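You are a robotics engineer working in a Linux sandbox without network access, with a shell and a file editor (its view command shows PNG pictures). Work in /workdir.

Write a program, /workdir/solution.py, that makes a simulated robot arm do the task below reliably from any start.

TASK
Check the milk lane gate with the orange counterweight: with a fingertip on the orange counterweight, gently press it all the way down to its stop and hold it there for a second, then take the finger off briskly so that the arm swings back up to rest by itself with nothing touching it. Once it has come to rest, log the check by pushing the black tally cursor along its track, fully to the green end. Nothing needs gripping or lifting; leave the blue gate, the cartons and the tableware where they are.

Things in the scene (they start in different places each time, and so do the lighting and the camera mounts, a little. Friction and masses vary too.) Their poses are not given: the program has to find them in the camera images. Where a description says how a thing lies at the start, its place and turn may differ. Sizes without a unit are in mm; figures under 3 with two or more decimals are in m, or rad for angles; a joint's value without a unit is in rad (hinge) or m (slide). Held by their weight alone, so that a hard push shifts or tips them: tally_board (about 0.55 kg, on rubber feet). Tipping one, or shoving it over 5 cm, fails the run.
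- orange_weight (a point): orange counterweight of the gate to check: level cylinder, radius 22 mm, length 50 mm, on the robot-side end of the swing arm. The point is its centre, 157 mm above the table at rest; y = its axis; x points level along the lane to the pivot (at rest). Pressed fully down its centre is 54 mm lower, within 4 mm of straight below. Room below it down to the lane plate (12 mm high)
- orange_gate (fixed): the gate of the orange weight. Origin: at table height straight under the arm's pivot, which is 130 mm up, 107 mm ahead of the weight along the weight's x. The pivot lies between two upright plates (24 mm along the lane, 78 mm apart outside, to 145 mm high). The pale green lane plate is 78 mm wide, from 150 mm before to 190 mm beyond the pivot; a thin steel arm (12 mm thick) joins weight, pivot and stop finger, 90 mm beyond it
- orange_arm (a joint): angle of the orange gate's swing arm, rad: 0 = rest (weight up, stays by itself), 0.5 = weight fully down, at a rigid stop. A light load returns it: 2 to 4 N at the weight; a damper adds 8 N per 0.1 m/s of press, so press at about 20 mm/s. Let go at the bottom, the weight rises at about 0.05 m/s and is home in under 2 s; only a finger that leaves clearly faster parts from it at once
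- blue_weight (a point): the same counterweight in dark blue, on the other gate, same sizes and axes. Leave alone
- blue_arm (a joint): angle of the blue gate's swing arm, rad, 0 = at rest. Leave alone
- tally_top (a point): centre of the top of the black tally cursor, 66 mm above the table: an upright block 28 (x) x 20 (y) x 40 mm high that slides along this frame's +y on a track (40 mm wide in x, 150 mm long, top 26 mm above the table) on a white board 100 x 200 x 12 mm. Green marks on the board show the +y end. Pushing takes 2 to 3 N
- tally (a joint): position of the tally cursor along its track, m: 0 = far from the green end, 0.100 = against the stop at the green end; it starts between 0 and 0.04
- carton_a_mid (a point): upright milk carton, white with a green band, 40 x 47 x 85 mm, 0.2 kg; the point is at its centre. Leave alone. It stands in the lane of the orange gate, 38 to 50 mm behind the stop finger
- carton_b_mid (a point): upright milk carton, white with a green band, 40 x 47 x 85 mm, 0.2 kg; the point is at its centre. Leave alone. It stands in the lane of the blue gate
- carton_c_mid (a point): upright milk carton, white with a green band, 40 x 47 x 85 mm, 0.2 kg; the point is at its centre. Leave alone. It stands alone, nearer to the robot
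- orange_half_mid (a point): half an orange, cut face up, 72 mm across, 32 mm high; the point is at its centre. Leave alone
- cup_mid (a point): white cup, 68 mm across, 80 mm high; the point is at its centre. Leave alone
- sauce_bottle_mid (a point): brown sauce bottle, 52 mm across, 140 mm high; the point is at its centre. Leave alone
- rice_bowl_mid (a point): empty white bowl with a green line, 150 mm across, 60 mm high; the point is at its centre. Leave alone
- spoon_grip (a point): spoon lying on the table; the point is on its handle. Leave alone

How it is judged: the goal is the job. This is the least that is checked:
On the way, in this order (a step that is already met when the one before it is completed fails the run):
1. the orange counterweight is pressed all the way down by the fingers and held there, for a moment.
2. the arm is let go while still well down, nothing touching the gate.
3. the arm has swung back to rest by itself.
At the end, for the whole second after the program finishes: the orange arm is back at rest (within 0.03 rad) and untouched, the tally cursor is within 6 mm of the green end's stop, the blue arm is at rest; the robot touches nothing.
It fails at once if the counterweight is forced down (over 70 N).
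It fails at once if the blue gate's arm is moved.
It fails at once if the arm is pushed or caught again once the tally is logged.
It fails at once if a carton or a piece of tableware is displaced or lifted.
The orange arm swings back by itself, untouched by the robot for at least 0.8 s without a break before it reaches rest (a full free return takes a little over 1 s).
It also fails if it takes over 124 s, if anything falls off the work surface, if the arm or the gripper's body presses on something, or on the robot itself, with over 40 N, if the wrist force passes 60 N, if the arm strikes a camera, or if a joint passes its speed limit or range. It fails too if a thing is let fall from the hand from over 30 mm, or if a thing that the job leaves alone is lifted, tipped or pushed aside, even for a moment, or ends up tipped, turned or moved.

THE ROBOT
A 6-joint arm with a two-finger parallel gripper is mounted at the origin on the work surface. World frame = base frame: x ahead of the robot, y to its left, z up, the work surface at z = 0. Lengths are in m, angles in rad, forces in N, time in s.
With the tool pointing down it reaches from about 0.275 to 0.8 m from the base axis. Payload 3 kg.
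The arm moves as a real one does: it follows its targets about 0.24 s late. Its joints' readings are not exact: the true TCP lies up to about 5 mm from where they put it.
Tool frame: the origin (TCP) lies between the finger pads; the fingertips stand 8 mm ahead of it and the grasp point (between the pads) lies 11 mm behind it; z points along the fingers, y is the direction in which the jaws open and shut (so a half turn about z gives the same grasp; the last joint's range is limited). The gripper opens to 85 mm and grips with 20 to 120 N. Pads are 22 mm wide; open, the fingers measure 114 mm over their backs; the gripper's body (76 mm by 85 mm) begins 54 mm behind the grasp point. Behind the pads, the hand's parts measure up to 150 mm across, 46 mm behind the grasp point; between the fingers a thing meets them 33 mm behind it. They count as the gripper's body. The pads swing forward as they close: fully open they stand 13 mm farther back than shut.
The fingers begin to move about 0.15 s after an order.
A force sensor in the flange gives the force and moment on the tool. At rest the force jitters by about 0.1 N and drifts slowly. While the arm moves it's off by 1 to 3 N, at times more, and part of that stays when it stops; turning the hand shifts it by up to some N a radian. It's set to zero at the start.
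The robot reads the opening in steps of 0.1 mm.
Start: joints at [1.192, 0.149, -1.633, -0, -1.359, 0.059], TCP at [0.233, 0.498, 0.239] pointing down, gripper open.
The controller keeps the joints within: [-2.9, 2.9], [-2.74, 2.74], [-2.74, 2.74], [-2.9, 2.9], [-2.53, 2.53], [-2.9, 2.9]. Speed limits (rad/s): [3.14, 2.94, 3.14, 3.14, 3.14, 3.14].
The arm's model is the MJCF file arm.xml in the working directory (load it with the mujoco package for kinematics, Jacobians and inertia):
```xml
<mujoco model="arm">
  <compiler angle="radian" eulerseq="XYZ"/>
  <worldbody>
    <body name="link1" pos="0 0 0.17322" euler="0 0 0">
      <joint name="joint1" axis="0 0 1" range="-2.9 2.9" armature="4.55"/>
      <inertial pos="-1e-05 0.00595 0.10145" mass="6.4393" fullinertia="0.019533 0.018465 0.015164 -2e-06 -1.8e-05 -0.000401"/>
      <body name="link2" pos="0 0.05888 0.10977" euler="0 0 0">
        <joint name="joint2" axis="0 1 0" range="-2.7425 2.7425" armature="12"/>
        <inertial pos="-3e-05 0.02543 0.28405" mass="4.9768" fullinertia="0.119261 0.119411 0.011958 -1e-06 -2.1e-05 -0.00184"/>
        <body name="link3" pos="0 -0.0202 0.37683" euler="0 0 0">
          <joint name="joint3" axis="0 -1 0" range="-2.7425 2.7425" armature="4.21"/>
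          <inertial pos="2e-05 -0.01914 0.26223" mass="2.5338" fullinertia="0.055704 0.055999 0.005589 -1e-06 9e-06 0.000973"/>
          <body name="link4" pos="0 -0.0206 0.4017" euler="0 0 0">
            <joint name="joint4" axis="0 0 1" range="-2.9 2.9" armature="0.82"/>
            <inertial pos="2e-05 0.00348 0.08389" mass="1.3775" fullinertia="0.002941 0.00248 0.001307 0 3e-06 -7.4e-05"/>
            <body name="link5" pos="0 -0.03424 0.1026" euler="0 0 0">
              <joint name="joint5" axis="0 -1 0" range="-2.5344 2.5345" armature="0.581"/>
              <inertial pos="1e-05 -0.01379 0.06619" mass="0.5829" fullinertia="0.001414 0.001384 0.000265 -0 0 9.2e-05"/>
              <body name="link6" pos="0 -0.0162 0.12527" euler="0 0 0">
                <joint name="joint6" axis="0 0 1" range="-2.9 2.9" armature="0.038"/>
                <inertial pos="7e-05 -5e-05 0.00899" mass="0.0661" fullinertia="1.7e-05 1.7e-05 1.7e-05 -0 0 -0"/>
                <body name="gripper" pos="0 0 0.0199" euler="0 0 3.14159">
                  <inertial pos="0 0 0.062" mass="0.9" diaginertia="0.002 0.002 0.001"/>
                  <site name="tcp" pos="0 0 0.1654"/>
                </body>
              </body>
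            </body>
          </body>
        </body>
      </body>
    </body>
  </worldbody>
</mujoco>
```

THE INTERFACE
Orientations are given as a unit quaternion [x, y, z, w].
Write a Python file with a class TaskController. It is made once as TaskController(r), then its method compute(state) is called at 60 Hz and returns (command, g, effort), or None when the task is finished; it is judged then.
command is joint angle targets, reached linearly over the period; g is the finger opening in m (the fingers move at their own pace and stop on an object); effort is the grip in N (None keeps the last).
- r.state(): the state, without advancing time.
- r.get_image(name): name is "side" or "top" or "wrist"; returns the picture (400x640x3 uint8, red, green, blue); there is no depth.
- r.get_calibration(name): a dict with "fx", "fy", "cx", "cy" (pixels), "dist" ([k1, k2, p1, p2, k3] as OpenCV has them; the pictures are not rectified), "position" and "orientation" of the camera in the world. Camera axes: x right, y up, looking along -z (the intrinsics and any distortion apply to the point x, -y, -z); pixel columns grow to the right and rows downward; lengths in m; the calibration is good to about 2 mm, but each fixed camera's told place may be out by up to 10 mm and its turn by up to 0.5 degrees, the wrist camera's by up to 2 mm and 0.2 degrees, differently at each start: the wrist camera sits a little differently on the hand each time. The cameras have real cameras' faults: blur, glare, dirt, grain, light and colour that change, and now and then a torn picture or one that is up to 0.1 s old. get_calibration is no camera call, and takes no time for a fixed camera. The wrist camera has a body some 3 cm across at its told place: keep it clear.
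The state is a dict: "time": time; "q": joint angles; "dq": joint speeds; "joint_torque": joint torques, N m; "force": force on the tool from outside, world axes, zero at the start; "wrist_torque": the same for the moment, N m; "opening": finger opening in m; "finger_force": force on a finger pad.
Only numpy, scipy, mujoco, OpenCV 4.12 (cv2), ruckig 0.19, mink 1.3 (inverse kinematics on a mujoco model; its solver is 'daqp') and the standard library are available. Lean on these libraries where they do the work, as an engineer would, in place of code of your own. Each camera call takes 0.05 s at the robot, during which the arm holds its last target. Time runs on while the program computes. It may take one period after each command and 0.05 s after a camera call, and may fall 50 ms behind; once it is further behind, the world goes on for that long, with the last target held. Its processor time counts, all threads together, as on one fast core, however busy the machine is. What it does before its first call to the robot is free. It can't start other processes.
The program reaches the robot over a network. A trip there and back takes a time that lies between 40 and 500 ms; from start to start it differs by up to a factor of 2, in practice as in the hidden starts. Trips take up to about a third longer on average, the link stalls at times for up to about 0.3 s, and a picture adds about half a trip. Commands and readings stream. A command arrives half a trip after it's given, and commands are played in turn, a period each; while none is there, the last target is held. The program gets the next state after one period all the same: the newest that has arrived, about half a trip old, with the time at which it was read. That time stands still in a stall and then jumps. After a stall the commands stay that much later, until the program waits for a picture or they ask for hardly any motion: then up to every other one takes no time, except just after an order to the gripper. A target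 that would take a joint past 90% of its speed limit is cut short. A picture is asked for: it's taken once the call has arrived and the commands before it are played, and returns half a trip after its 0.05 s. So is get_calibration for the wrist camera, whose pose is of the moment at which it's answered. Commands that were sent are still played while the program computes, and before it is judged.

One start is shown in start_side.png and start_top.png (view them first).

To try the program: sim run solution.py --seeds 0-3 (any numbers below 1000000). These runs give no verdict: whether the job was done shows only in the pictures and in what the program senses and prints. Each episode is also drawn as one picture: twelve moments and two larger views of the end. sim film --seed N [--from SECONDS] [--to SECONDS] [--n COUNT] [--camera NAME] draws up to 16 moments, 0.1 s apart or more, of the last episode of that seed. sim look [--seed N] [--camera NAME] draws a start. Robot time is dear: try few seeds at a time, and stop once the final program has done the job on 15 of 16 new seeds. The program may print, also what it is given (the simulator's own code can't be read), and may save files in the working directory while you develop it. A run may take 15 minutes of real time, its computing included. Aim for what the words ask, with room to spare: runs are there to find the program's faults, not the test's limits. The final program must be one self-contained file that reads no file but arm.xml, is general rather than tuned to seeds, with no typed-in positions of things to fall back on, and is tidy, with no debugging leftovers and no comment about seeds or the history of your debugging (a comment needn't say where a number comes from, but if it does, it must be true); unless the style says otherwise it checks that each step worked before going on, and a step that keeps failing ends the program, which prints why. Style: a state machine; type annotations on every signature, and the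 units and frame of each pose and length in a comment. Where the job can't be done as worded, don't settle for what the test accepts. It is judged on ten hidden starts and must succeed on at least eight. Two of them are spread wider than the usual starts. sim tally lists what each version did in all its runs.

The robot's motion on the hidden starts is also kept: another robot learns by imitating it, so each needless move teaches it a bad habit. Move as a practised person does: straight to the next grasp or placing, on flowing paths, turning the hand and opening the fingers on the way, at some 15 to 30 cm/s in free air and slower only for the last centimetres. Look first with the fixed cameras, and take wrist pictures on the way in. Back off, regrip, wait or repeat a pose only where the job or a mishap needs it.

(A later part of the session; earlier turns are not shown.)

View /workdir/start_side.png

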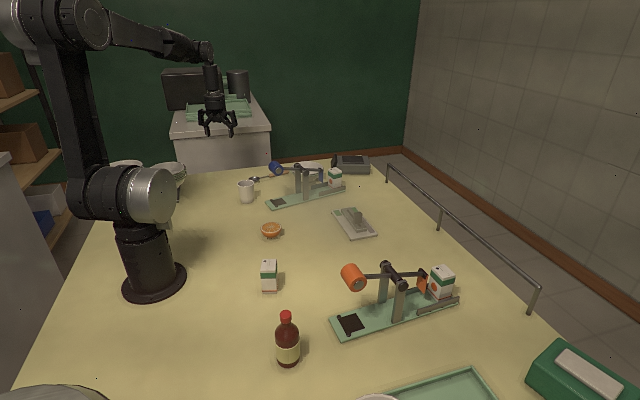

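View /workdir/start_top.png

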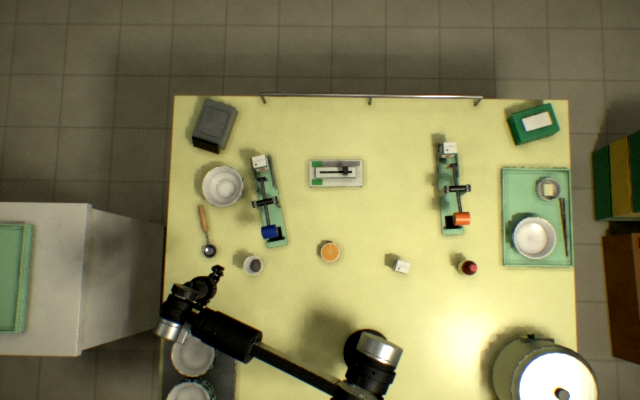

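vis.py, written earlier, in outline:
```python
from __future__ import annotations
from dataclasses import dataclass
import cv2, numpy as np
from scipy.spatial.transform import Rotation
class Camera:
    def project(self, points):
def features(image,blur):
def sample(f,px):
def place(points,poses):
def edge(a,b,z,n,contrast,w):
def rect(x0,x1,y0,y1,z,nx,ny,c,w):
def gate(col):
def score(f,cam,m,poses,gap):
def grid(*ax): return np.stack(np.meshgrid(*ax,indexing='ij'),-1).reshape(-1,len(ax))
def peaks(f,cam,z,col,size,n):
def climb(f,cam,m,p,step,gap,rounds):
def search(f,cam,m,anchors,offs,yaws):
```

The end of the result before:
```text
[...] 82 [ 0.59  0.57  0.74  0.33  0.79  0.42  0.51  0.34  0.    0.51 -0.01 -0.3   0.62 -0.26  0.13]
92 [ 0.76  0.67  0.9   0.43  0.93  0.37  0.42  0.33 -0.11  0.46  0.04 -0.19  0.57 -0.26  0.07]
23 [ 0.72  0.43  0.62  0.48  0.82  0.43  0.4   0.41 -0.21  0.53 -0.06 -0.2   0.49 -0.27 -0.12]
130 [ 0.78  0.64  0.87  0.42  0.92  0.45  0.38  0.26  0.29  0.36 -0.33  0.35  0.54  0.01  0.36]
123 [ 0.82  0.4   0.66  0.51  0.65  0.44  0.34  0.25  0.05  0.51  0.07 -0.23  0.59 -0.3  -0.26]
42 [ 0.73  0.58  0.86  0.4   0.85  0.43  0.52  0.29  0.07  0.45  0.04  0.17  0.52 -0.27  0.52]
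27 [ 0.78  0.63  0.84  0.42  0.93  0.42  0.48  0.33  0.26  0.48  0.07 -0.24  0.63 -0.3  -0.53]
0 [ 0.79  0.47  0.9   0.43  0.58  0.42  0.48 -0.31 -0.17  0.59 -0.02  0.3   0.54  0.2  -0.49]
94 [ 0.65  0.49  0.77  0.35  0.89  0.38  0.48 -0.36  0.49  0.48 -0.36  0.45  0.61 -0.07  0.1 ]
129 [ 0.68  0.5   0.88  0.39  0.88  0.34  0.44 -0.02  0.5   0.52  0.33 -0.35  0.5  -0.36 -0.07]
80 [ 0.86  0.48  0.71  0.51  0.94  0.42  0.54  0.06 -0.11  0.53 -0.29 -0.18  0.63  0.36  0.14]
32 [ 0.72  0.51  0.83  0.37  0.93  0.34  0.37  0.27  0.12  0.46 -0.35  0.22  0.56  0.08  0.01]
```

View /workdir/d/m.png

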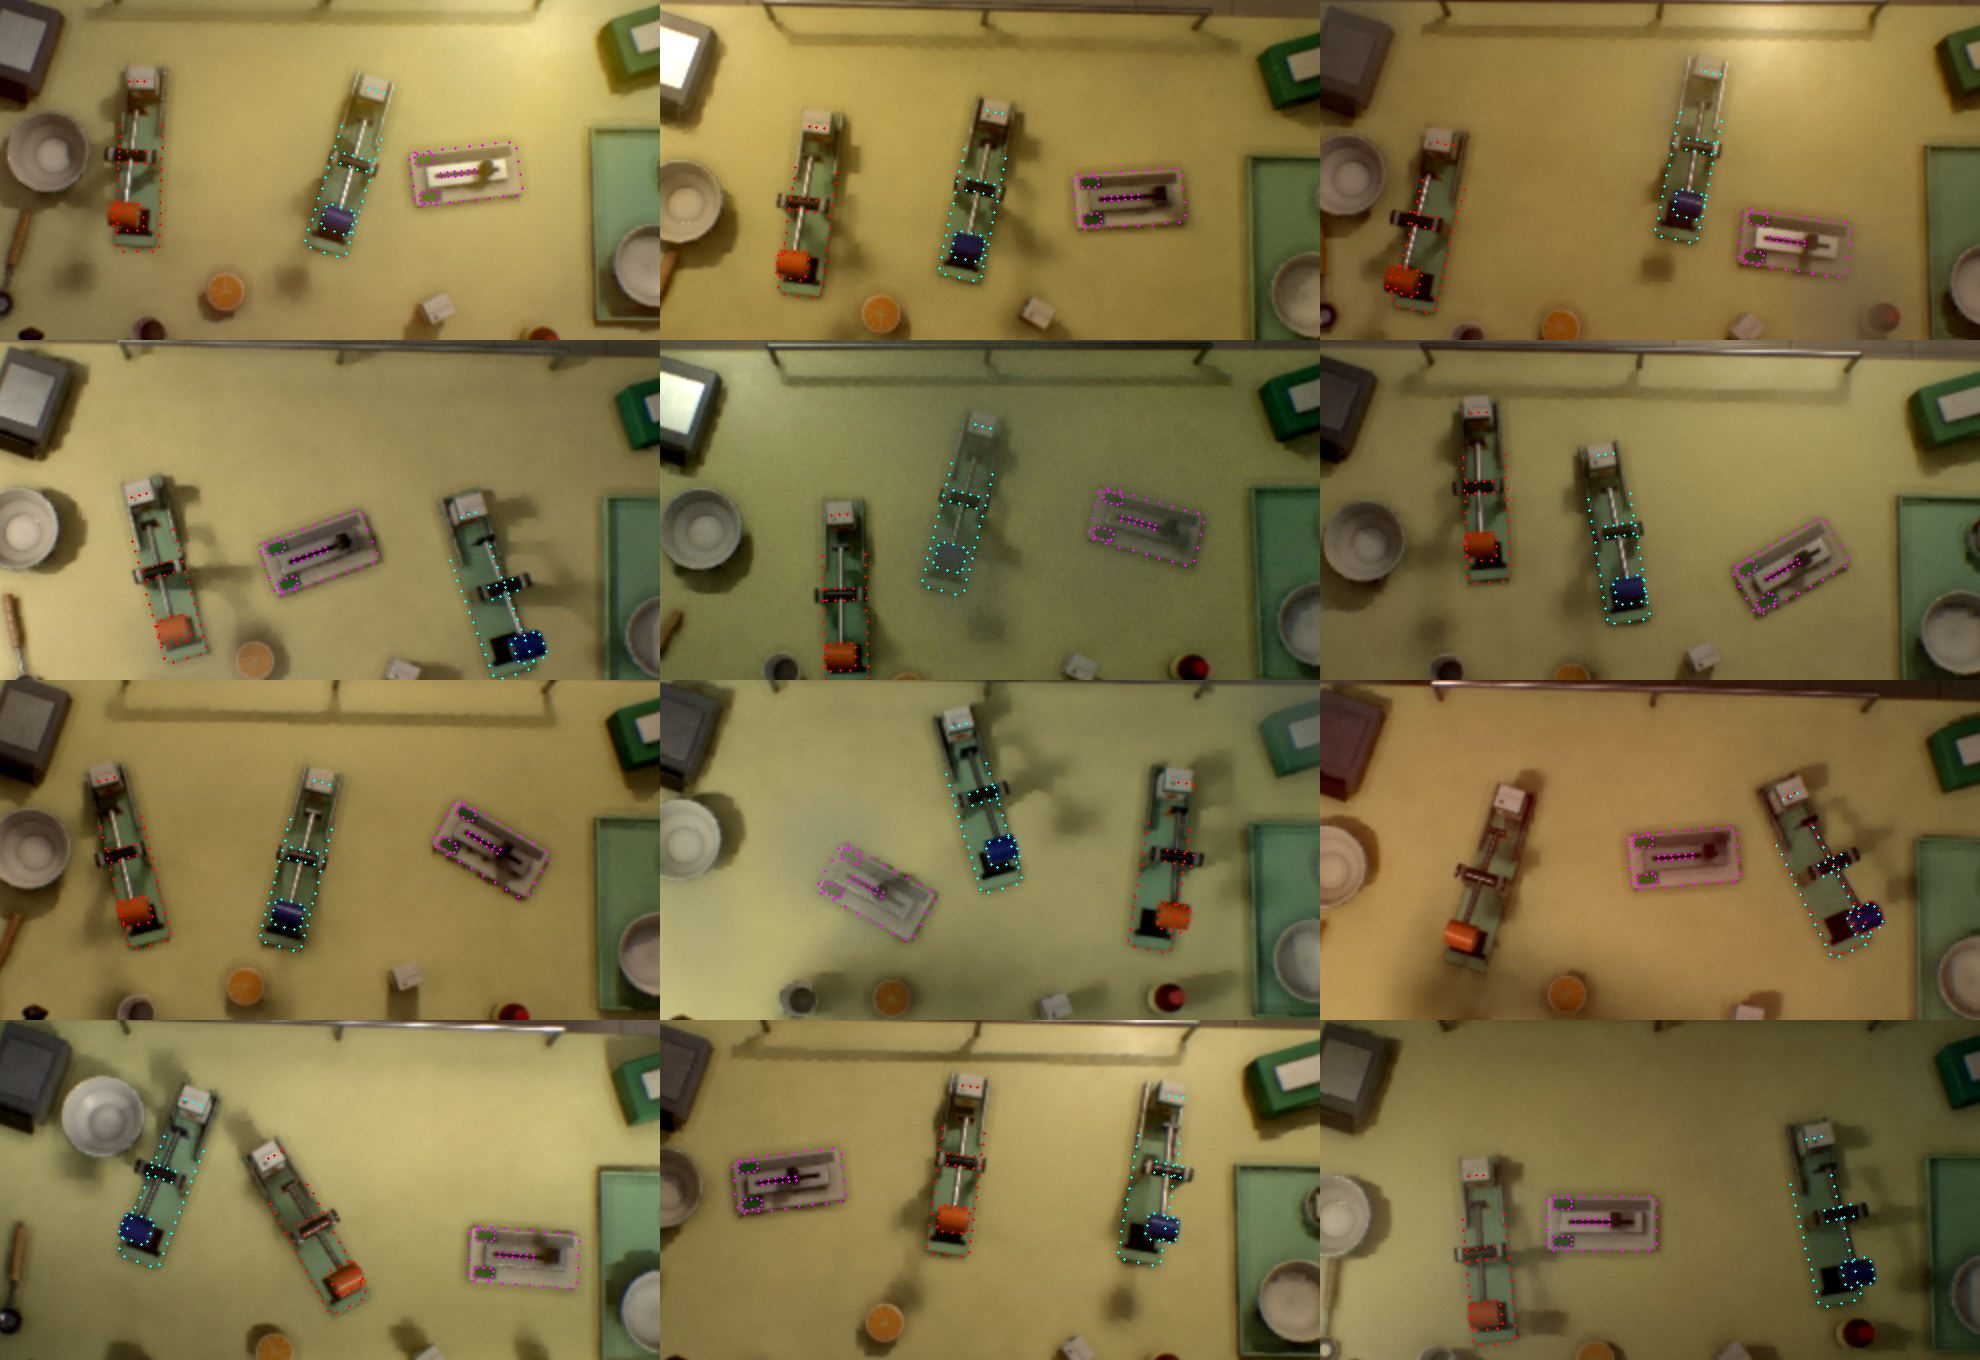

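```bash
cd /workdir; cat > probe.py <<'E'
import sys; sys.path.insert(0,'/workdir')
from vis import *
import mujoco, mink, ruckig, pickle
DT=1/60
def rot(p): return Rotation.from_euler('ZY',p[3:5]).as_matrix()@np.diag([1.,-1,-1])
class Leg:
    def __init__(s,d,v,a=.8,j=5,delay=0):
        s.L=max(np.linalg.norm(d[:3]),.2*np.linalg.norm(d[3:]),1e-9); s.u=d/s.L; s.delay=delay
        s.o=ruckig.Ruckig(1,DT); s.i=ruckig.InputParameter(1); s.out=ruckig.OutputParameter(1)
        s.i.target_position=[s.L]; s.i.max_velocity=[v]; s.i.max_acceleration=[a]; s.i.max_jerk=[j]; s.done=False
    def step(s):
        s.delay-=DT
        if s.delay>0: return 0*s.u
        a=s.i.current_position[0]; s.done=s.o.update(s.i,s.out)==ruckig.Result.Finished; s.out.pass_to_input(s.i)
        return (s.i.current_position[0]-a)*s.u
class TaskController:
    def __init__(s,r):
        s.r=r; s.m=mujoco.MjModel.from_xml_path('arm.xml'); s.d=mujoco.MjData(s.m); s.cfg=mink.Configuration(s.m)
        s.task=mink.FrameTask('tcp','site',1,1); s.log=[]; s.pics=[]; s.g=s.run()
    def fk(s,q):
        s.d.qpos[:]=q; mujoco.mj_kinematics(s.m,s.d); return s.d.site_xpos[0].copy(), s.d.site_xmat[0].reshape(3,3).copy()
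    def ik(s):
        s.task.set_target(mink.SE3.from_rotation_and_translation(mink.SO3.from_matrix(rot(s.p)),s.p[:3]))
        for _ in range(2): s.cfg.integrate_inplace(mink.solve_ik(s.cfg,[s.task],DT,'daqp',1e-8),DT)
        return s.cfg.q.copy()
    def go(s,*legs,stop=lambda:False):
        while not all(l.done for l in legs) and not stop():
            s.p=s.p+sum(l.step() for l in legs); yield
    def wait(s,t):
        for _ in range(round(t*60)): yield
    def wrist(s,name):
        im=s.r.get_image('wrist'); st=s.r.state(); p,R=s.fk(st['q']); cam=Camera(s.wc,p+R@s.wp,R@s.wR)
        s.pics.append((name,im,vars(cam),st['time'])); return im,cam
    def fixed(s,n):
        im=s.r.get_image(n); c=s.r.get_calibration(n); cam=Camera(c,c['position'],Rotation.from_quat(c['orientation']).as_matrix()); s.pics.append((n,im,vars(cam),0)); return im,cam
    def run(s):
        res=survey(*s.fixed('top')); g,b,t=[x[0][0] for x in res]; print(g,b,t); s.res=(g,b,t)
        s.fixed('side')
        c=s.wc=s.r.get_calibration('wrist'); q=s.r.state()['q']; p,R=s.fk(q); s.wp=R.T@(c['position']-p); s.wR=R.T@Rotation.from_quat(c['orientation']).as_matrix()
        s.cfg.update(q); s.p=np.array([*p,np.arctan2(R[1,0],R[0,0]),0])
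        yaw=g[2]+np.pi/2
        yield from s.go(Leg(np.array([g[0]-.01*np.cos(yaw),g[1]-.01*np.sin(yaw),.24,yaw,0])-s.p,.28))
        yield from s.wait(.3)
        im,cam=s.wrist('w')
        f=features(im,1.5); m=rect(-.022,.022,-.025,.025,.16,6,6,(0,3,0),1)
        C=g+grid(np.arange(-.04,.04,.003),np.arange(-.04,.04,.003),[0]); w=C[score(f,cam,m,C,.005).argmax()]; w,sc=climb(f,cam,m,w,np.array([.002,.002,0]),.002,10); print(w,sc)
        yield from s.go(Leg(np.array([w[0],w[1],.195,yaw,0])-s.p,.15))
        yield from s.go(Leg(np.array([0,0,-.054,0,0]),.02))
        f0=s.st['force'][2]
        yield from s.go(Leg(np.array([0,0,-.02,0,0]),.003),stop=lambda:s.st['force'][2]>14)
        yield from s.wait(1); s.fixed('side')
        yaw=t[2]+np.pi/2; d=np.array([t[0]-.04*np.cos(yaw),t[1]-.04*np.sin(yaw),0,yaw,0])-s.p; d[2]=0
        yield from s.go(Leg(np.array([0,0,.23-s.p[2],0,0]),.3,3,40),Leg(d,.28,delay=.25))
        yield from s.wait(.3)
        s.wrist('t'); s.fixed('side')
    def compute(s,st):
        s.st=st
        try: next(s.g)
        except StopIteration:
            pickle.dump(dict(log=np.array(s.log),pics=s.pics,res=s.res),open(f'/workdir/d/p_{s.res[0][0]:.3f}.pkl','wb')); return None
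        s.log.append([st['time'],*s.p,*s.fk(st['q'])[0],*st['force'],st['opening']])
        return s.ik(),0.,60.
E
sim run probe.py --seeds 28,39 || sim run probe.py --seeds 28-28; ls d/p_*
```

```text
seed 28: ran (20.76 s, 0.07 s of it while the program computed)
  peaks (forces smoothed over 0.04 s; joint_speed as a share of its limit): {'wrist_N': 45.2, 'joint_speed': 0.3}
  printed:
    [0.441      0.089      0.16471976] [ 0.601125   -0.26925     0.76285146] [ 0.56735797  0.28682443 -0.07226646]
    [0.443      0.081      0.16471976] 0.43410702219413333
seed 39: ran (21.88 s, 0.07 s of it while the program computed)
  peaks (forces smoothed over 0.04 s; joint_speed as a share of its limit): {'wrist_N': 48.46, 'joint_speed': 0.32}
  printed:
    [ 0.44675     0.0115     -0.59072512] [ 0.46725     0.38175    -0.05990659] [ 0.51489203 -0.34305057  0.11476646]
    [ 0.44575     0.0135     -0.59072512] 0.5951427814390643
seed 28 drawn, picture: /workdir/pics/film_4_28.png
seed 39 drawn, picture: /workdir/pics/film_4_39.png
2 run
d/p_0.441.pkl
d/p_0.447.pkl
```

```bash
cd /workdir; python -c "import matplotlib" ; python -c "
import pickle,cv2,numpy as np
np.set_printoptions(precision=4,suppress=True,linewidth=200)
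rows=[]
for f in ('0.441','0.447'):
    d=pickle.load(open(f'd/p_{f}.pkl','rb')); P=d['pics']; rows.append(np.hstack([P[i][1][...,::-1] for i in (2,4,3)]))
    L=d['log']
    if f=='0.441':
        for l in L[::6]: print('%.2f cmd %.1f %.1f %.1f  meas %.1f %.1f %.1f  F %.1f %.1f %.1f o %.1f'%(l[0],*l[1:4]*1e3,*l[6:9]*1e3,*l[9:12],l[12]*1e3))
cv2.imwrite('d/m.png',np.vstack(rows))
"
```

View /workdir/d/m.png

View /workdir/pics/film_4_28.png

```text
0.00 cmd 233.0 497.9 238.7  meas 233.0 497.9 238.7  F 0.0 0.0 0.0 o 85.4
2.19 cmd 233.6 496.7 238.8  meas 233.0 497.9 238.7  F -0.1 -0.2 0.2 o 85.4
2.28 cmd 236.8 490.5 238.8  meas 233.0 497.9 238.8  F 0.2 -0.1 0.1 o 85.4
2.39 cmd 243.5 477.1 238.8  meas 233.0 497.9 238.7  F 0.0 0.0 0.0 o 85.4
2.49 cmd 253.6 456.8 238.9  meas 233.0 497.9 238.7  F -0.1 0.1 0.2 o 85.4
2.55 cmd 265.8 432.4 238.9  meas 233.0 497.9 238.8  F -0.1 0.0 -0.1 o 85.4
2.65 cmd 278.4 407.4 239.0  meas 233.0 497.9 238.7  F 0.5 -0.2 0.1 o 85.4
2.76 cmd 290.9 382.3 239.1  meas 233.0 497.9 238.8  F 0.4 -0.0 0.1 o 84.9
2.88 cmd 303.4 357.3 239.2  meas 233.0 497.8 238.7  F 0.6 0.4 0.1 o 68.6
2.97 cmd 316.0 332.2 239.2  meas 233.8 494.8 238.0  F -0.7 0.9 0.0 o 56.5
3.07 cmd 328.5 307.2 239.3  meas 237.7 485.6 237.6  F -0.2 1.1 0.3 o 41.3
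3.19 cmd 341.0 282.2 239.4  meas 246.7 468.9 238.1  F 0.2 1.4 0.0 o 21.6
3.28 cmd 353.6 257.1 239.5  meas 255.7 451.5 238.3  F 0.3 0.6 0.1 o 7.1
3.36 cmd 366.1 232.1 239.5  meas 264.1 435.0 238.5  F 0.8 -0.1 0.8 o 0.1
3.45 cmd 378.6 207.1 239.6  meas 275.1 413.5 238.7  F 0.7 0.6 -0.3 o 0.0
3.59 cmd 391.2 182.0 239.7  meas 292.8 379.1 239.1  F -0.5 1.4 -0.0 o 0.0
3.64 cmd 403.7 157.0 239.8  meas 299.2 366.9 239.1  F -0.2 1.2 0.5 o 0.0
3.74 cmd 416.2 132.0 239.8  meas 312.0 342.6 239.3  F 0.9 -0.2 0.3 o 0.0
3.80 cmd 427.6 109.1 239.9  meas 319.1 329.0 239.4  F 0.6 0.1 0.3 o 0.0
3.90 cmd 436.1 92.3 240.0  meas 331.2 306.2 239.5  F 0.0 1.1 0.0 o 0.0
4.08 cmd 440.9 82.5 240.0  meas 352.7 265.8 239.6  F -0.0 0.8 0.9 o 0.0
4.17 cmd 442.5 79.3 240.0  meas 364.9 241.3 239.7  F -0.2 0.2 0.5 o 0.0
4.25 cmd 442.6 79.1 240.0  meas 373.1 224.7 239.8  F -1.3 0.3 -0.5 o 0.0
4.38 cmd 442.6 79.1 240.0  meas 385.2 200.4 239.9  F 0.1 -0.0 -0.0 o 0.0
4.47 cmd 442.6 79.1 240.0  meas 395.8 178.4 239.9  F -0.5 0.3 0.2 o 0.0
5.38 cmd 442.6 79.1 240.0  meas 442.4 79.7 239.9  F 0.6 0.9 0.5 o 0.0
5.53 cmd 442.7 79.2 238.0  meas 442.7 79.5 239.9  F -0.4 0.8 0.5 o 0.0
5.62 cmd 442.7 79.6 230.0  meas 442.9 79.4 239.9  F 0.1 1.1 0.5 o 0.0
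5.72 cmd 442.8 80.1 217.1  meas 442.9 79.3 240.0  F -0.2 1.0 0.9 o 0.0
5.80 cmd 442.9 80.6 204.4  meas 443.0 79.3 240.0  F -0.0 0.7 0.6 o 0.0
5.92 cmd 443.0 80.9 196.7  meas 443.0 79.3 240.0  F 0.0 0.8 0.7 o 0.0
6.02 cmd 443.0 81.0 195.0  meas 442.6 79.2 240.0  F 0.1 0.6 0.7 o 0.0
6.08 cmd 443.0 81.0 194.8  meas 442.6 79.1 240.0  F 0.4 0.7 0.7 o 0.0
6.20 cmd 443.0 81.0 192.9  meas 442.6 79.1 239.8  F 0.5 0.8 1.0 o 0.0
6.30 cmd 443.0 81.0 190.9  meas 443.3 79.3 238.6  F 0.3 1.1 1.6 o 0.0
6.39 cmd 443.0 81.0 188.9  meas 445.2 79.8 232.1  F -0.0 0.3 1.2 o 0.0
6.53 cmd 443.0 81.0 186.9  meas 443.9 79.5 215.2  F 0.1 0.2 0.0 o 0.0
6.62 cmd 443.0 81.0 184.9  meas 443.2 79.3 205.5  F 0.5 0.9 0.1 o 0.0
6.72 cmd 443.0 81.0 182.9  meas 443.1 79.3 199.5  F 0.2 0.4 0.3 o 0.0
6.73 cmd 443.0 81.0 180.9  meas 443.1 79.3 198.9  F 0.9 0.6 -0.1 o 0.0
6.83 cmd 443.0 81.0 178.9  meas 443.4 79.3 196.5  F 0.6 0.2 0.6 o 0.0
6.99 cmd 443.0 81.0 176.9  meas 443.5 79.4 193.5  F 0.4 0.7 0.5 o 0.0
7.12 cmd 443.0 81.0 174.9  meas 443.3 80.1 190.8  F 0.2 0.4 1.1 o 0.0
7.22 cmd 443.0 81.0 172.9  meas 443.1 80.6 188.7  F -0.1 0.3 1.6 o 0.0
7.31 cmd 443.0 81.0 170.9  meas 443.0 80.8 186.9  F 0.2 0.5 0.9 o 0.0
7.41 cmd 443.0 81.0 168.9  meas 443.0 81.0 185.3  F -0.0 0.1 0.0 o 0.0
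7.53 cmd 443.0 81.0 166.9  meas 442.6 81.0 183.4  F -4.2 0.7 6.1 o 0.0
7.61 cmd 443.0 81.0 164.9  meas 442.0 80.9 181.9  F -7.4 0.4 7.9 o 0.0
7.70 cmd 443.0 81.0 162.9  meas 441.9 80.8 180.0  F -6.7 -0.8 7.4 o 0.0
7.78 cmd 443.0 81.0 160.9  meas 442.0 80.9 178.6  F -5.8 -0.4 7.2 o 0.0
7.92 cmd 443.0 81.0 158.9  meas 442.0 80.9 175.9  F -5.5 0.2 7.1 o 0.0
8.03 cmd 443.0 81.0 156.9  meas 442.0 80.9 174.2  F -5.8 -0.5 6.9 o 0.0
8.12 cmd 443.0 81.0 154.9  meas 442.0 80.9 172.3  F -6.0 -0.1 6.8 o 0.0
8.22 cmd 443.0 81.0 152.9  meas 442.0 80.9 170.4  F -5.9 0.5 6.7 o 0.0
8.26 cmd 443.0 81.0 150.9  meas 442.0 80.9 169.7  F -5.8 0.5 7.0 o 0.0
8.33 cmd 443.0 81.0 148.9  meas 442.0 80.9 168.2  F -5.9 0.4 6.7 o 0.0
8.49 cmd 443.0 81.0 146.9  meas 442.0 80.9 165.1  F -5.3 -0.3 6.5 o 0.0
8.62 cmd 443.0 81.0 144.9  meas 442.0 80.9 162.6  F -4.5 -0.4 6.3 o 0.0
8.68 cmd 443.0 81.0 142.9  meas 442.1 80.9 161.4  F -5.2 -0.4 6.3 o 0.0
8.77 cmd 443.0 81.0 141.2  meas 442.1 80.9 159.6  F -5.2 -0.4 6.6 o 0.0
8.91 cmd 443.0 81.0 141.0  meas 442.1 80.9 156.7  F -5.7 -0.3 6.6 o 0.0
9.02 cmd 443.0 81.0 140.7  meas 442.1 80.9 154.6  F -5.2 -0.3 6.2 o 0.0
9.10 cmd 443.0 81.0 140.4  meas 442.1 80.9 152.9  F -4.9 0.0 6.6 o 0.0
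9.19 cmd 443.0 81.0 140.1  meas 442.1 80.9 151.0  F -5.4 -0.5 6.4 o 0.0
9.32 cmd 443.0 81.0 139.8  meas 442.1 80.9 148.5  F -5.7 -0.1 6.3 o 0.0
9.39 cmd 443.0 81.0 139.5  meas 442.1 80.9 147.0  F -5.5 -0.3 6.5 o 0.0
9.49 cmd 443.0 81.0 139.2  meas 442.1 80.9 145.0  F -5.1 -0.3 6.4 o 0.0
9.62 cmd 443.0 81.0 138.9  meas 442.1 80.9 142.8  F -4.5 -0.1 5.7 o 0.0
9.72 cmd 443.0 81.0 138.6  meas 442.1 80.9 141.6  F -4.1 0.1 4.9 o 0.0
9.80 cmd 443.0 81.0 138.3  meas 442.4 81.0 141.1  F -4.1 -0.5 4.8 o 0.0
9.90 cmd 443.0 81.0 138.0  meas 442.7 81.0 140.7  F -3.9 -0.1 5.2 o 0.0
10.02 cmd 443.0 81.0 137.7  meas 442.8 81.1 140.3  F -4.1 0.1 4.7 o 0.0
10.12 cmd 443.0 81.0 137.4  meas 442.9 81.1 139.9  F -3.7 0.1 4.9 o 0.0
10.22 cmd 443.0 81.0 137.1  meas 442.9 81.1 139.6  F -4.0 -0.3 4.9 o 0.0
10.30 cmd 443.0 81.0 136.8  meas 442.9 81.1 139.3  F -3.6 -0.3 4.9 o 0.0
10.43 cmd 443.0 81.0 136.5  meas 442.9 81.1 139.0  F -4.1 0.1 4.8 o 0.0
10.53 cmd 443.0 81.0 136.2  meas 442.9 81.1 138.7  F -4.0 0.2 5.1 o 0.0
10.62 cmd 443.0 81.0 135.9  meas 442.9 81.1 138.3  F -4.7 -0.4 4.9 o 0.0
10.69 cmd 443.0 81.0 135.6  meas 442.9 81.1 138.2  F -4.0 -0.0 4.8 o 0.0
10.78 cmd 443.0 81.0 135.3  meas 442.9 81.1 137.9  F -4.2 -0.4 5.2 o 0.0
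10.82 cmd 443.0 81.0 135.0  meas 442.9 81.1 137.7  F -4.8 -0.2 5.1 o 0.0
10.99 cmd 443.0 81.0 134.7  meas 442.9 81.1 137.2  F -4.5 -0.2 5.1 o 0.0
11.12 cmd 443.0 81.0 134.4  meas 442.9 81.1 136.8  F -4.6 -0.6 5.3 o 0.0
11.21 cmd 443.0 81.0 134.1  meas 443.0 81.1 136.6  F -4.0 -0.8 5.1 o 0.0
11.31 cmd 443.0 81.0 133.8  meas 443.1 81.2 136.4  F -4.1 -0.3 4.9 o 0.0
11.42 cmd 443.0 81.0 133.5  meas 443.1 81.1 136.1  F -3.8 -0.1 5.0 o 0.0
11.52 cmd 443.0 81.0 133.2  meas 443.1 81.1 135.8  F -3.5 -0.4 5.4 o 0.0
11.62 cmd 443.0 81.0 132.9  meas 443.1 81.1 135.5  F -3.3 -0.0 5.3 o 0.0
11.72 cmd 443.0 81.0 132.6  meas 443.1 81.1 135.2  F -3.6 0.0 5.0 o 0.0
11.82 cmd 443.0 81.0 132.3  meas 443.1 81.1 134.9  F -3.5 -0.1 4.7 o 0.0
11.91 cmd 443.0 81.0 132.0  meas 443.1 81.1 134.7  F -3.1 0.2 4.7 o 0.0
12.01 cmd 443.0 81.0 131.7  meas 443.1 81.1 134.4  F -3.0 0.3 4.4 o 0.0
12.07 cmd 443.0 81.0 131.4  meas 443.1 81.1 134.1  F -2.9 0.0 5.0 o 0.0
12.18 cmd 443.0 81.0 131.1  meas 443.1 81.1 133.8  F -3.0 -0.0 4.5 o 0.0
12.27 cmd 443.0 81.0 130.8  meas 443.1 81.1 133.6  F -2.9 0.1 5.0 o 0.0
12.41 cmd 443.0 81.0 130.5  meas 443.1 81.1 133.2  F -2.9 -0.3 5.1 o 0.0
12.50 cmd 443.0 81.0 130.2  meas 443.1 81.1 132.9  F -2.5 0.1 4.9 o 0.0
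12.60 cmd 443.0 81.0 129.9  meas 443.1 81.1 132.6  F -2.9 -0.2 5.0 o 0.0
12.69 cmd 443.0 81.0 129.6  meas 443.1 81.1 132.3  F -2.6 0.1 5.4 o 0.0
12.82 cmd 443.0 81.0 129.3  meas 443.1 81.1 131.9  F -2.6 -0.3 5.3 o 0.0
12.88 cmd 443.0 81.0 129.0  meas 443.1 81.1 131.8  F -2.2 -0.4 4.6 o 0.0
12.97 cmd 443.0 81.0 128.7  meas 443.1 81.1 131.5  F -1.9 -0.5 5.2 o 0.0
13.04 cmd 443.0 81.0 128.4  meas 443.1 81.1 131.3  F -1.6 -0.6 5.2 o 0.0
13.14 cmd 443.0 81.0 128.1  meas 443.1 81.1 131.0  F -1.8 -0.2 5.4 o 0.0
13.32 cmd 443.0 81.0 127.8  meas 443.1 81.1 130.4  F -1.3 -0.5 5.2 o 0.0
13.43 cmd 443.0 81.0 127.5  meas 443.1 81.1 130.2  F -1.8 -0.6 8.7 o 0.0
13.51 cmd 443.0 81.0 127.2  meas 443.1 81.1 130.1  F -2.3 -0.3 10.8 o 0.0
13.57 cmd 443.0 81.0 126.9  meas 443.1 81.1 130.1  F -2.5 0.0 12.4 o 0.0
13.62 cmd 443.0 81.0 126.6  meas 443.1 81.1 130.1  F -2.6 -0.3 13.7 o 0.0
13.72 cmd 443.0 81.0 126.6  meas 443.2 81.1 130.1  F -5.2 -0.7 17.7 o 0.0
13.88 cmd 443.0 81.0 126.6  meas 443.2 81.1 130.0  F -5.9 -0.5 22.2 o 0.0
13.97 cmd 443.0 81.0 126.6  meas 443.2 81.1 130.0  F -5.9 -0.4 25.4 o 0.0
14.11 cmd 443.0 81.0 126.6  meas 443.2 81.2 129.9  F -8.7 -1.2 30.3 o 0.0
14.22 cmd 443.0 81.0 126.6  meas 443.2 81.1 129.9  F -8.9 -0.8 33.2 o 0.0
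14.32 cmd 443.0 81.0 126.6  meas 443.2 81.1 129.9  F -9.5 -0.8 36.2 o 0.0
14.42 cmd 443.0 81.0 126.6  meas 443.2 81.2 129.8  F -11.9 -1.1 40.5 o 0.0
14.47 cmd 443.0 81.0 126.6  meas 443.2 81.2 129.8  F -11.8 -0.7 41.7 o 0.0
14.56 cmd 443.0 81.0 126.6  meas 443.2 81.2 129.8  F -12.5 -1.2 43.1 o 0.0
14.66 cmd 443.0 81.0 126.6  meas 443.2 81.1 129.8  F -12.5 -1.3 43.6 o 0.0
15.71 cmd 443.0 81.0 133.1  meas 443.2 81.2 129.8  F -12.7 -1.2 44.4 o 0.0
15.81 cmd 443.0 81.0 160.3  meas 443.2 81.2 129.8  F -12.4 -0.9 44.3 o 0.0
15.88 cmd 443.1 81.1 190.3  meas 443.2 81.2 129.8  F -12.1 -1.1 44.6 o 0.0
16.02 cmd 444.7 83.3 219.2  meas 443.2 81.2 129.8  F -12.1 -0.8 44.3 o 0.0
16.10 cmd 450.3 91.0 229.9  meas 443.2 81.2 129.8  F -12.1 -0.8 44.1 o 0.0
16.13 cmd 460.7 105.2 230.0  meas 443.2 81.2 129.8  F -12.6 -1.2 44.6 o 0.0
16.23 cmd 475.4 125.2 230.0  meas 443.2 81.2 129.8  F -12.8 -0.9 44.8 o 0.0
16.38 cmd 491.8 147.6 230.0  meas 443.2 81.2 129.8  F -12.6 -0.9 44.7 o 0.0
16.41 cmd 508.3 170.2 230.0  meas 443.2 81.2 129.8  F -12.6 -1.1 44.1 o 0.0
16.51 cmd 524.9 192.8 230.0  meas 441.9 80.8 131.7  F 1.4 1.2 -0.8 o -0.0
16.68 cmd 540.6 214.4 230.0  meas 439.9 80.3 165.5  F 0.1 0.1 -0.4 o 0.0
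16.78 cmd 553.1 231.4 230.0  meas 443.3 81.8 191.6  F 1.0 0.5 0.7 o 0.0
16.90 cmd 560.9 242.0 230.0  meas 449.7 88.8 211.9  F 0.3 0.7 0.2 o 0.0
16.94 cmd 564.1 246.4 230.0  meas 453.0 93.0 216.9  F -0.2 -0.1 0.7 o 0.0
17.04 cmd 564.5 246.9 230.0  meas 463.4 106.7 223.2  F -0.5 -0.6 0.8 o 0.0
17.21 cmd 564.5 246.9 230.0  meas 487.1 138.1 226.0  F -0.3 1.2 -0.3 o 0.0
17.30 cmd 564.5 246.9 230.0  meas 501.7 157.7 226.5  F 0.2 -0.1 -0.4 o 0.0
17.36 cmd 564.5 246.9 230.0  meas 511.1 170.5 226.7  F 0.9 -0.5 0.0 o 0.0
Traceback (most recent call last):
  File "<string>", line 1, in <module>
    import matplotlib
ModuleNotFoundError: No module named 'matplotlib'
```

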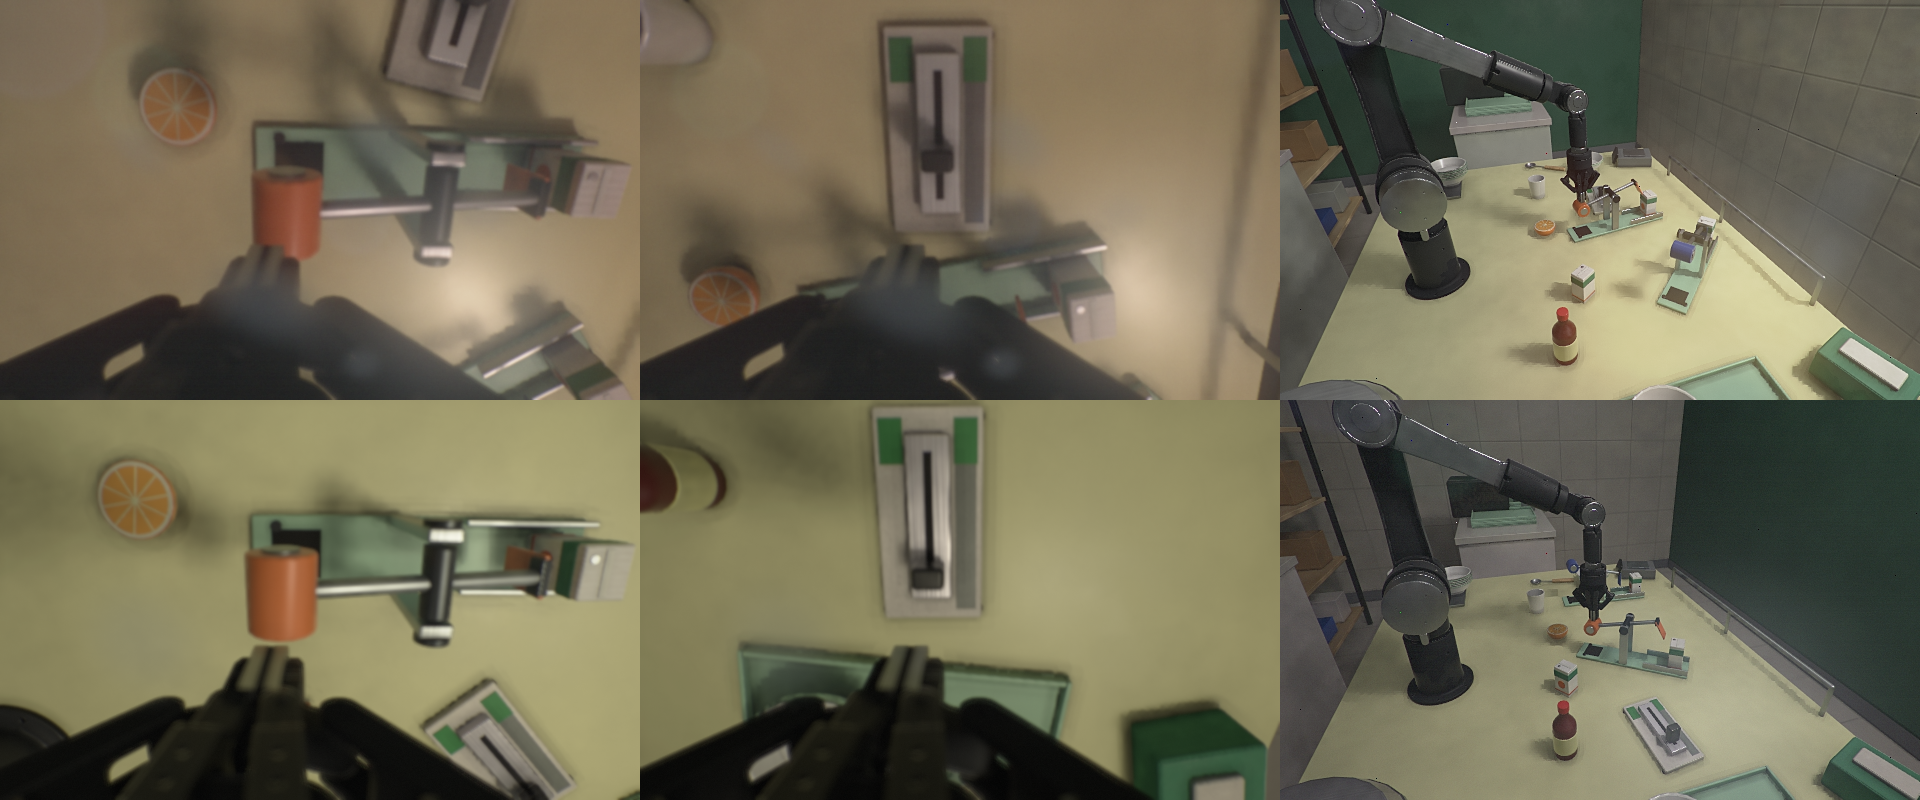

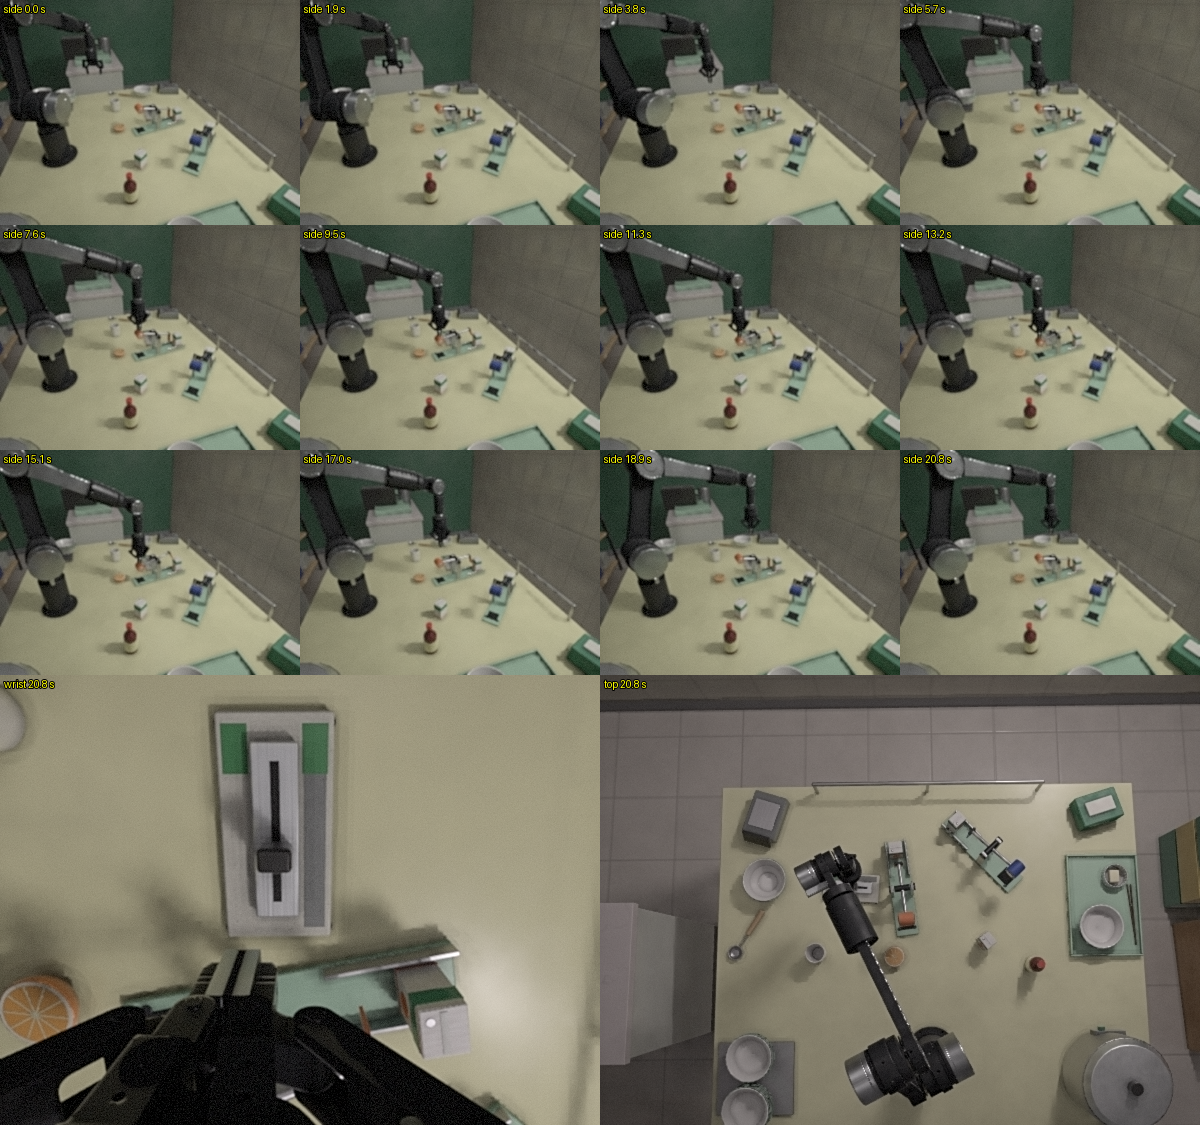

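```bash
cd /workdir; cat > rect.py <<'E'
from vis import *
import pickle
out=[]
for f in ('0.441','0.447'):
    d=pickle.load(open(f'd/p_{f}.pkl','rb')); _,im,c,_=d['pics'][4]; cam=Camera(**c); F=features(im,1.)
    m=rect(-.05,.05,-.1,.1,.012,10,20,(0,0,3),1)
    C=d['res'][2]+grid(np.arange(-.04,.04,.003),np.arange(-.04,.04,.003),[0]); w=C[score(F,cam,BOARD,C,.005).argmax()]; w,sc=climb(F,cam,m,w,np.array([.002,.002,.02]),.003,20); print(w,sc,d['res'][2])
    for z in (.012,.026,.066):
        g=grid(np.arange(.12,-.12,-.00025),np.arange(-.06,.06,.00025),[z])[:,[1,0,2]]
        o=sample(im,cam.project(place(g,w[None])).reshape(960,-1,2)).copy()
        o=cv2.convertScaleAbs(o,alpha=1.4)
        for k in range(0,960,40): o[k,::4]=(255,0,0) if k!=480 else (0,0,255)
        for k in range(0,480,40): o[::4,k]=(255,0,0) if k!=240 else (0,0,255)
        if z!=.066 or 1: out.append(o[:,20:460,::-1])
cv2.imwrite('d/m.png',np.hstack([out[i] for i in (0,1,3,4)]))
E
python rect.py; python -c "
import pickle,numpy as np
L=pickle.load(open('d/p_0.447.pkl','rb'))['log']
i=np.argmax(L[:,11]>3);j=np.argmax(L[:,11]>10)
for l in list(L[i-6:i+8])+list(L[j-30:j+60:4]): print('%.2f cmd %.1f  meas %.2f  F %.1f %.1f %.1f'%(l[0],l[3]*1e3,l[8]*1e3,*l[9:12]))
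"
```

View /workdir/d/m.png

```text
[ 0.56764508  0.27725998 -0.06638756] 0.25351291549152166 [ 0.56735797  0.28682443 -0.07226646]
[ 0.50710101 -0.33682986  0.12193443] 0.40636456947204813 [ 0.51489203 -0.34305057  0.11476646]
7.83 cmd 168.9  meas 185.79  F -0.2 0.4 0.3
7.83 cmd 168.6  meas 185.79  F -0.2 0.4 0.3
7.84 cmd 168.3  meas 185.63  F 0.0 0.3 0.2
7.86 cmd 167.9  meas 185.31  F -0.2 0.5 -0.1
7.88 cmd 167.6  meas 185.02  F 0.0 0.8 0.2
7.89 cmd 167.3  meas 184.74  F -0.0 0.4 -0.2
7.91 cmd 166.9  meas 184.52  F -1.1 1.5 3.8
7.92 cmd 166.6  meas 184.31  F -2.3 2.4 4.9
7.94 cmd 166.3  meas 184.12  F -2.3 3.7 4.6
7.96 cmd 165.9  meas 183.95  F -2.5 4.0 5.5
8.00 cmd 165.6  meas 183.49  F -3.3 4.8 6.5
8.02 cmd 165.3  meas 183.27  F -2.8 5.2 6.3
8.03 cmd 164.9  meas 183.03  F -4.6 5.3 6.5
8.05 cmd 164.6  meas 182.77  F -4.2 5.3 7.3
13.53 cmd 128.2  meas 131.32  F -1.8 -0.2 4.6
13.53 cmd 128.0  meas 131.32  F -1.8 -0.2 4.6
13.53 cmd 127.8  meas 131.32  F -1.8 -0.2 4.6
13.82 cmd 127.6  meas 130.46  F -2.3 -0.7 5.0
13.86 cmd 127.4  meas 130.33  F -2.0 -0.6 4.9
13.88 cmd 127.2  meas 130.28  F -2.2 -0.6 4.9
13.94 cmd 127.0  meas 130.18  F -2.5 -0.7 8.7
14.00 cmd 126.8  meas 130.16  F -2.9 -0.9 9.7
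14.04 cmd 126.6  meas 130.15  F -2.9 -0.5 10.9
14.11 cmd 126.4  meas 130.12  F -2.9 -0.2 12.6
14.27 cmd 126.4  meas 130.07  F -5.9 -0.6 17.5
14.32 cmd 126.4  meas 130.05  F -5.6 -0.8 18.7
14.39 cmd 126.4  meas 130.03  F -5.7 -0.3 20.5
14.47 cmd 126.4  meas 130.00  F -6.1 -0.7 23.0
14.53 cmd 126.4  meas 129.98  F -6.7 -0.5 24.9
14.59 cmd 126.4  meas 129.95  F -8.6 -0.6 27.5
14.66 cmd 126.4  meas 129.93  F -8.7 -0.3 29.2
14.75 cmd 126.4  meas 129.90  F -8.9 -0.5 32.1
14.82 cmd 126.4  meas 129.87  F -8.7 -0.1 33.9
14.83 cmd 126.4  meas 129.87  F -9.1 -0.5 34.4
14.89 cmd 126.4  meas 129.83  F -11.8 -0.1 37.5
14.96 cmd 126.4  meas 129.82  F -11.4 -0.5 39.2
15.07 cmd 126.4  meas 129.78  F -11.9 -0.0 42.1
```

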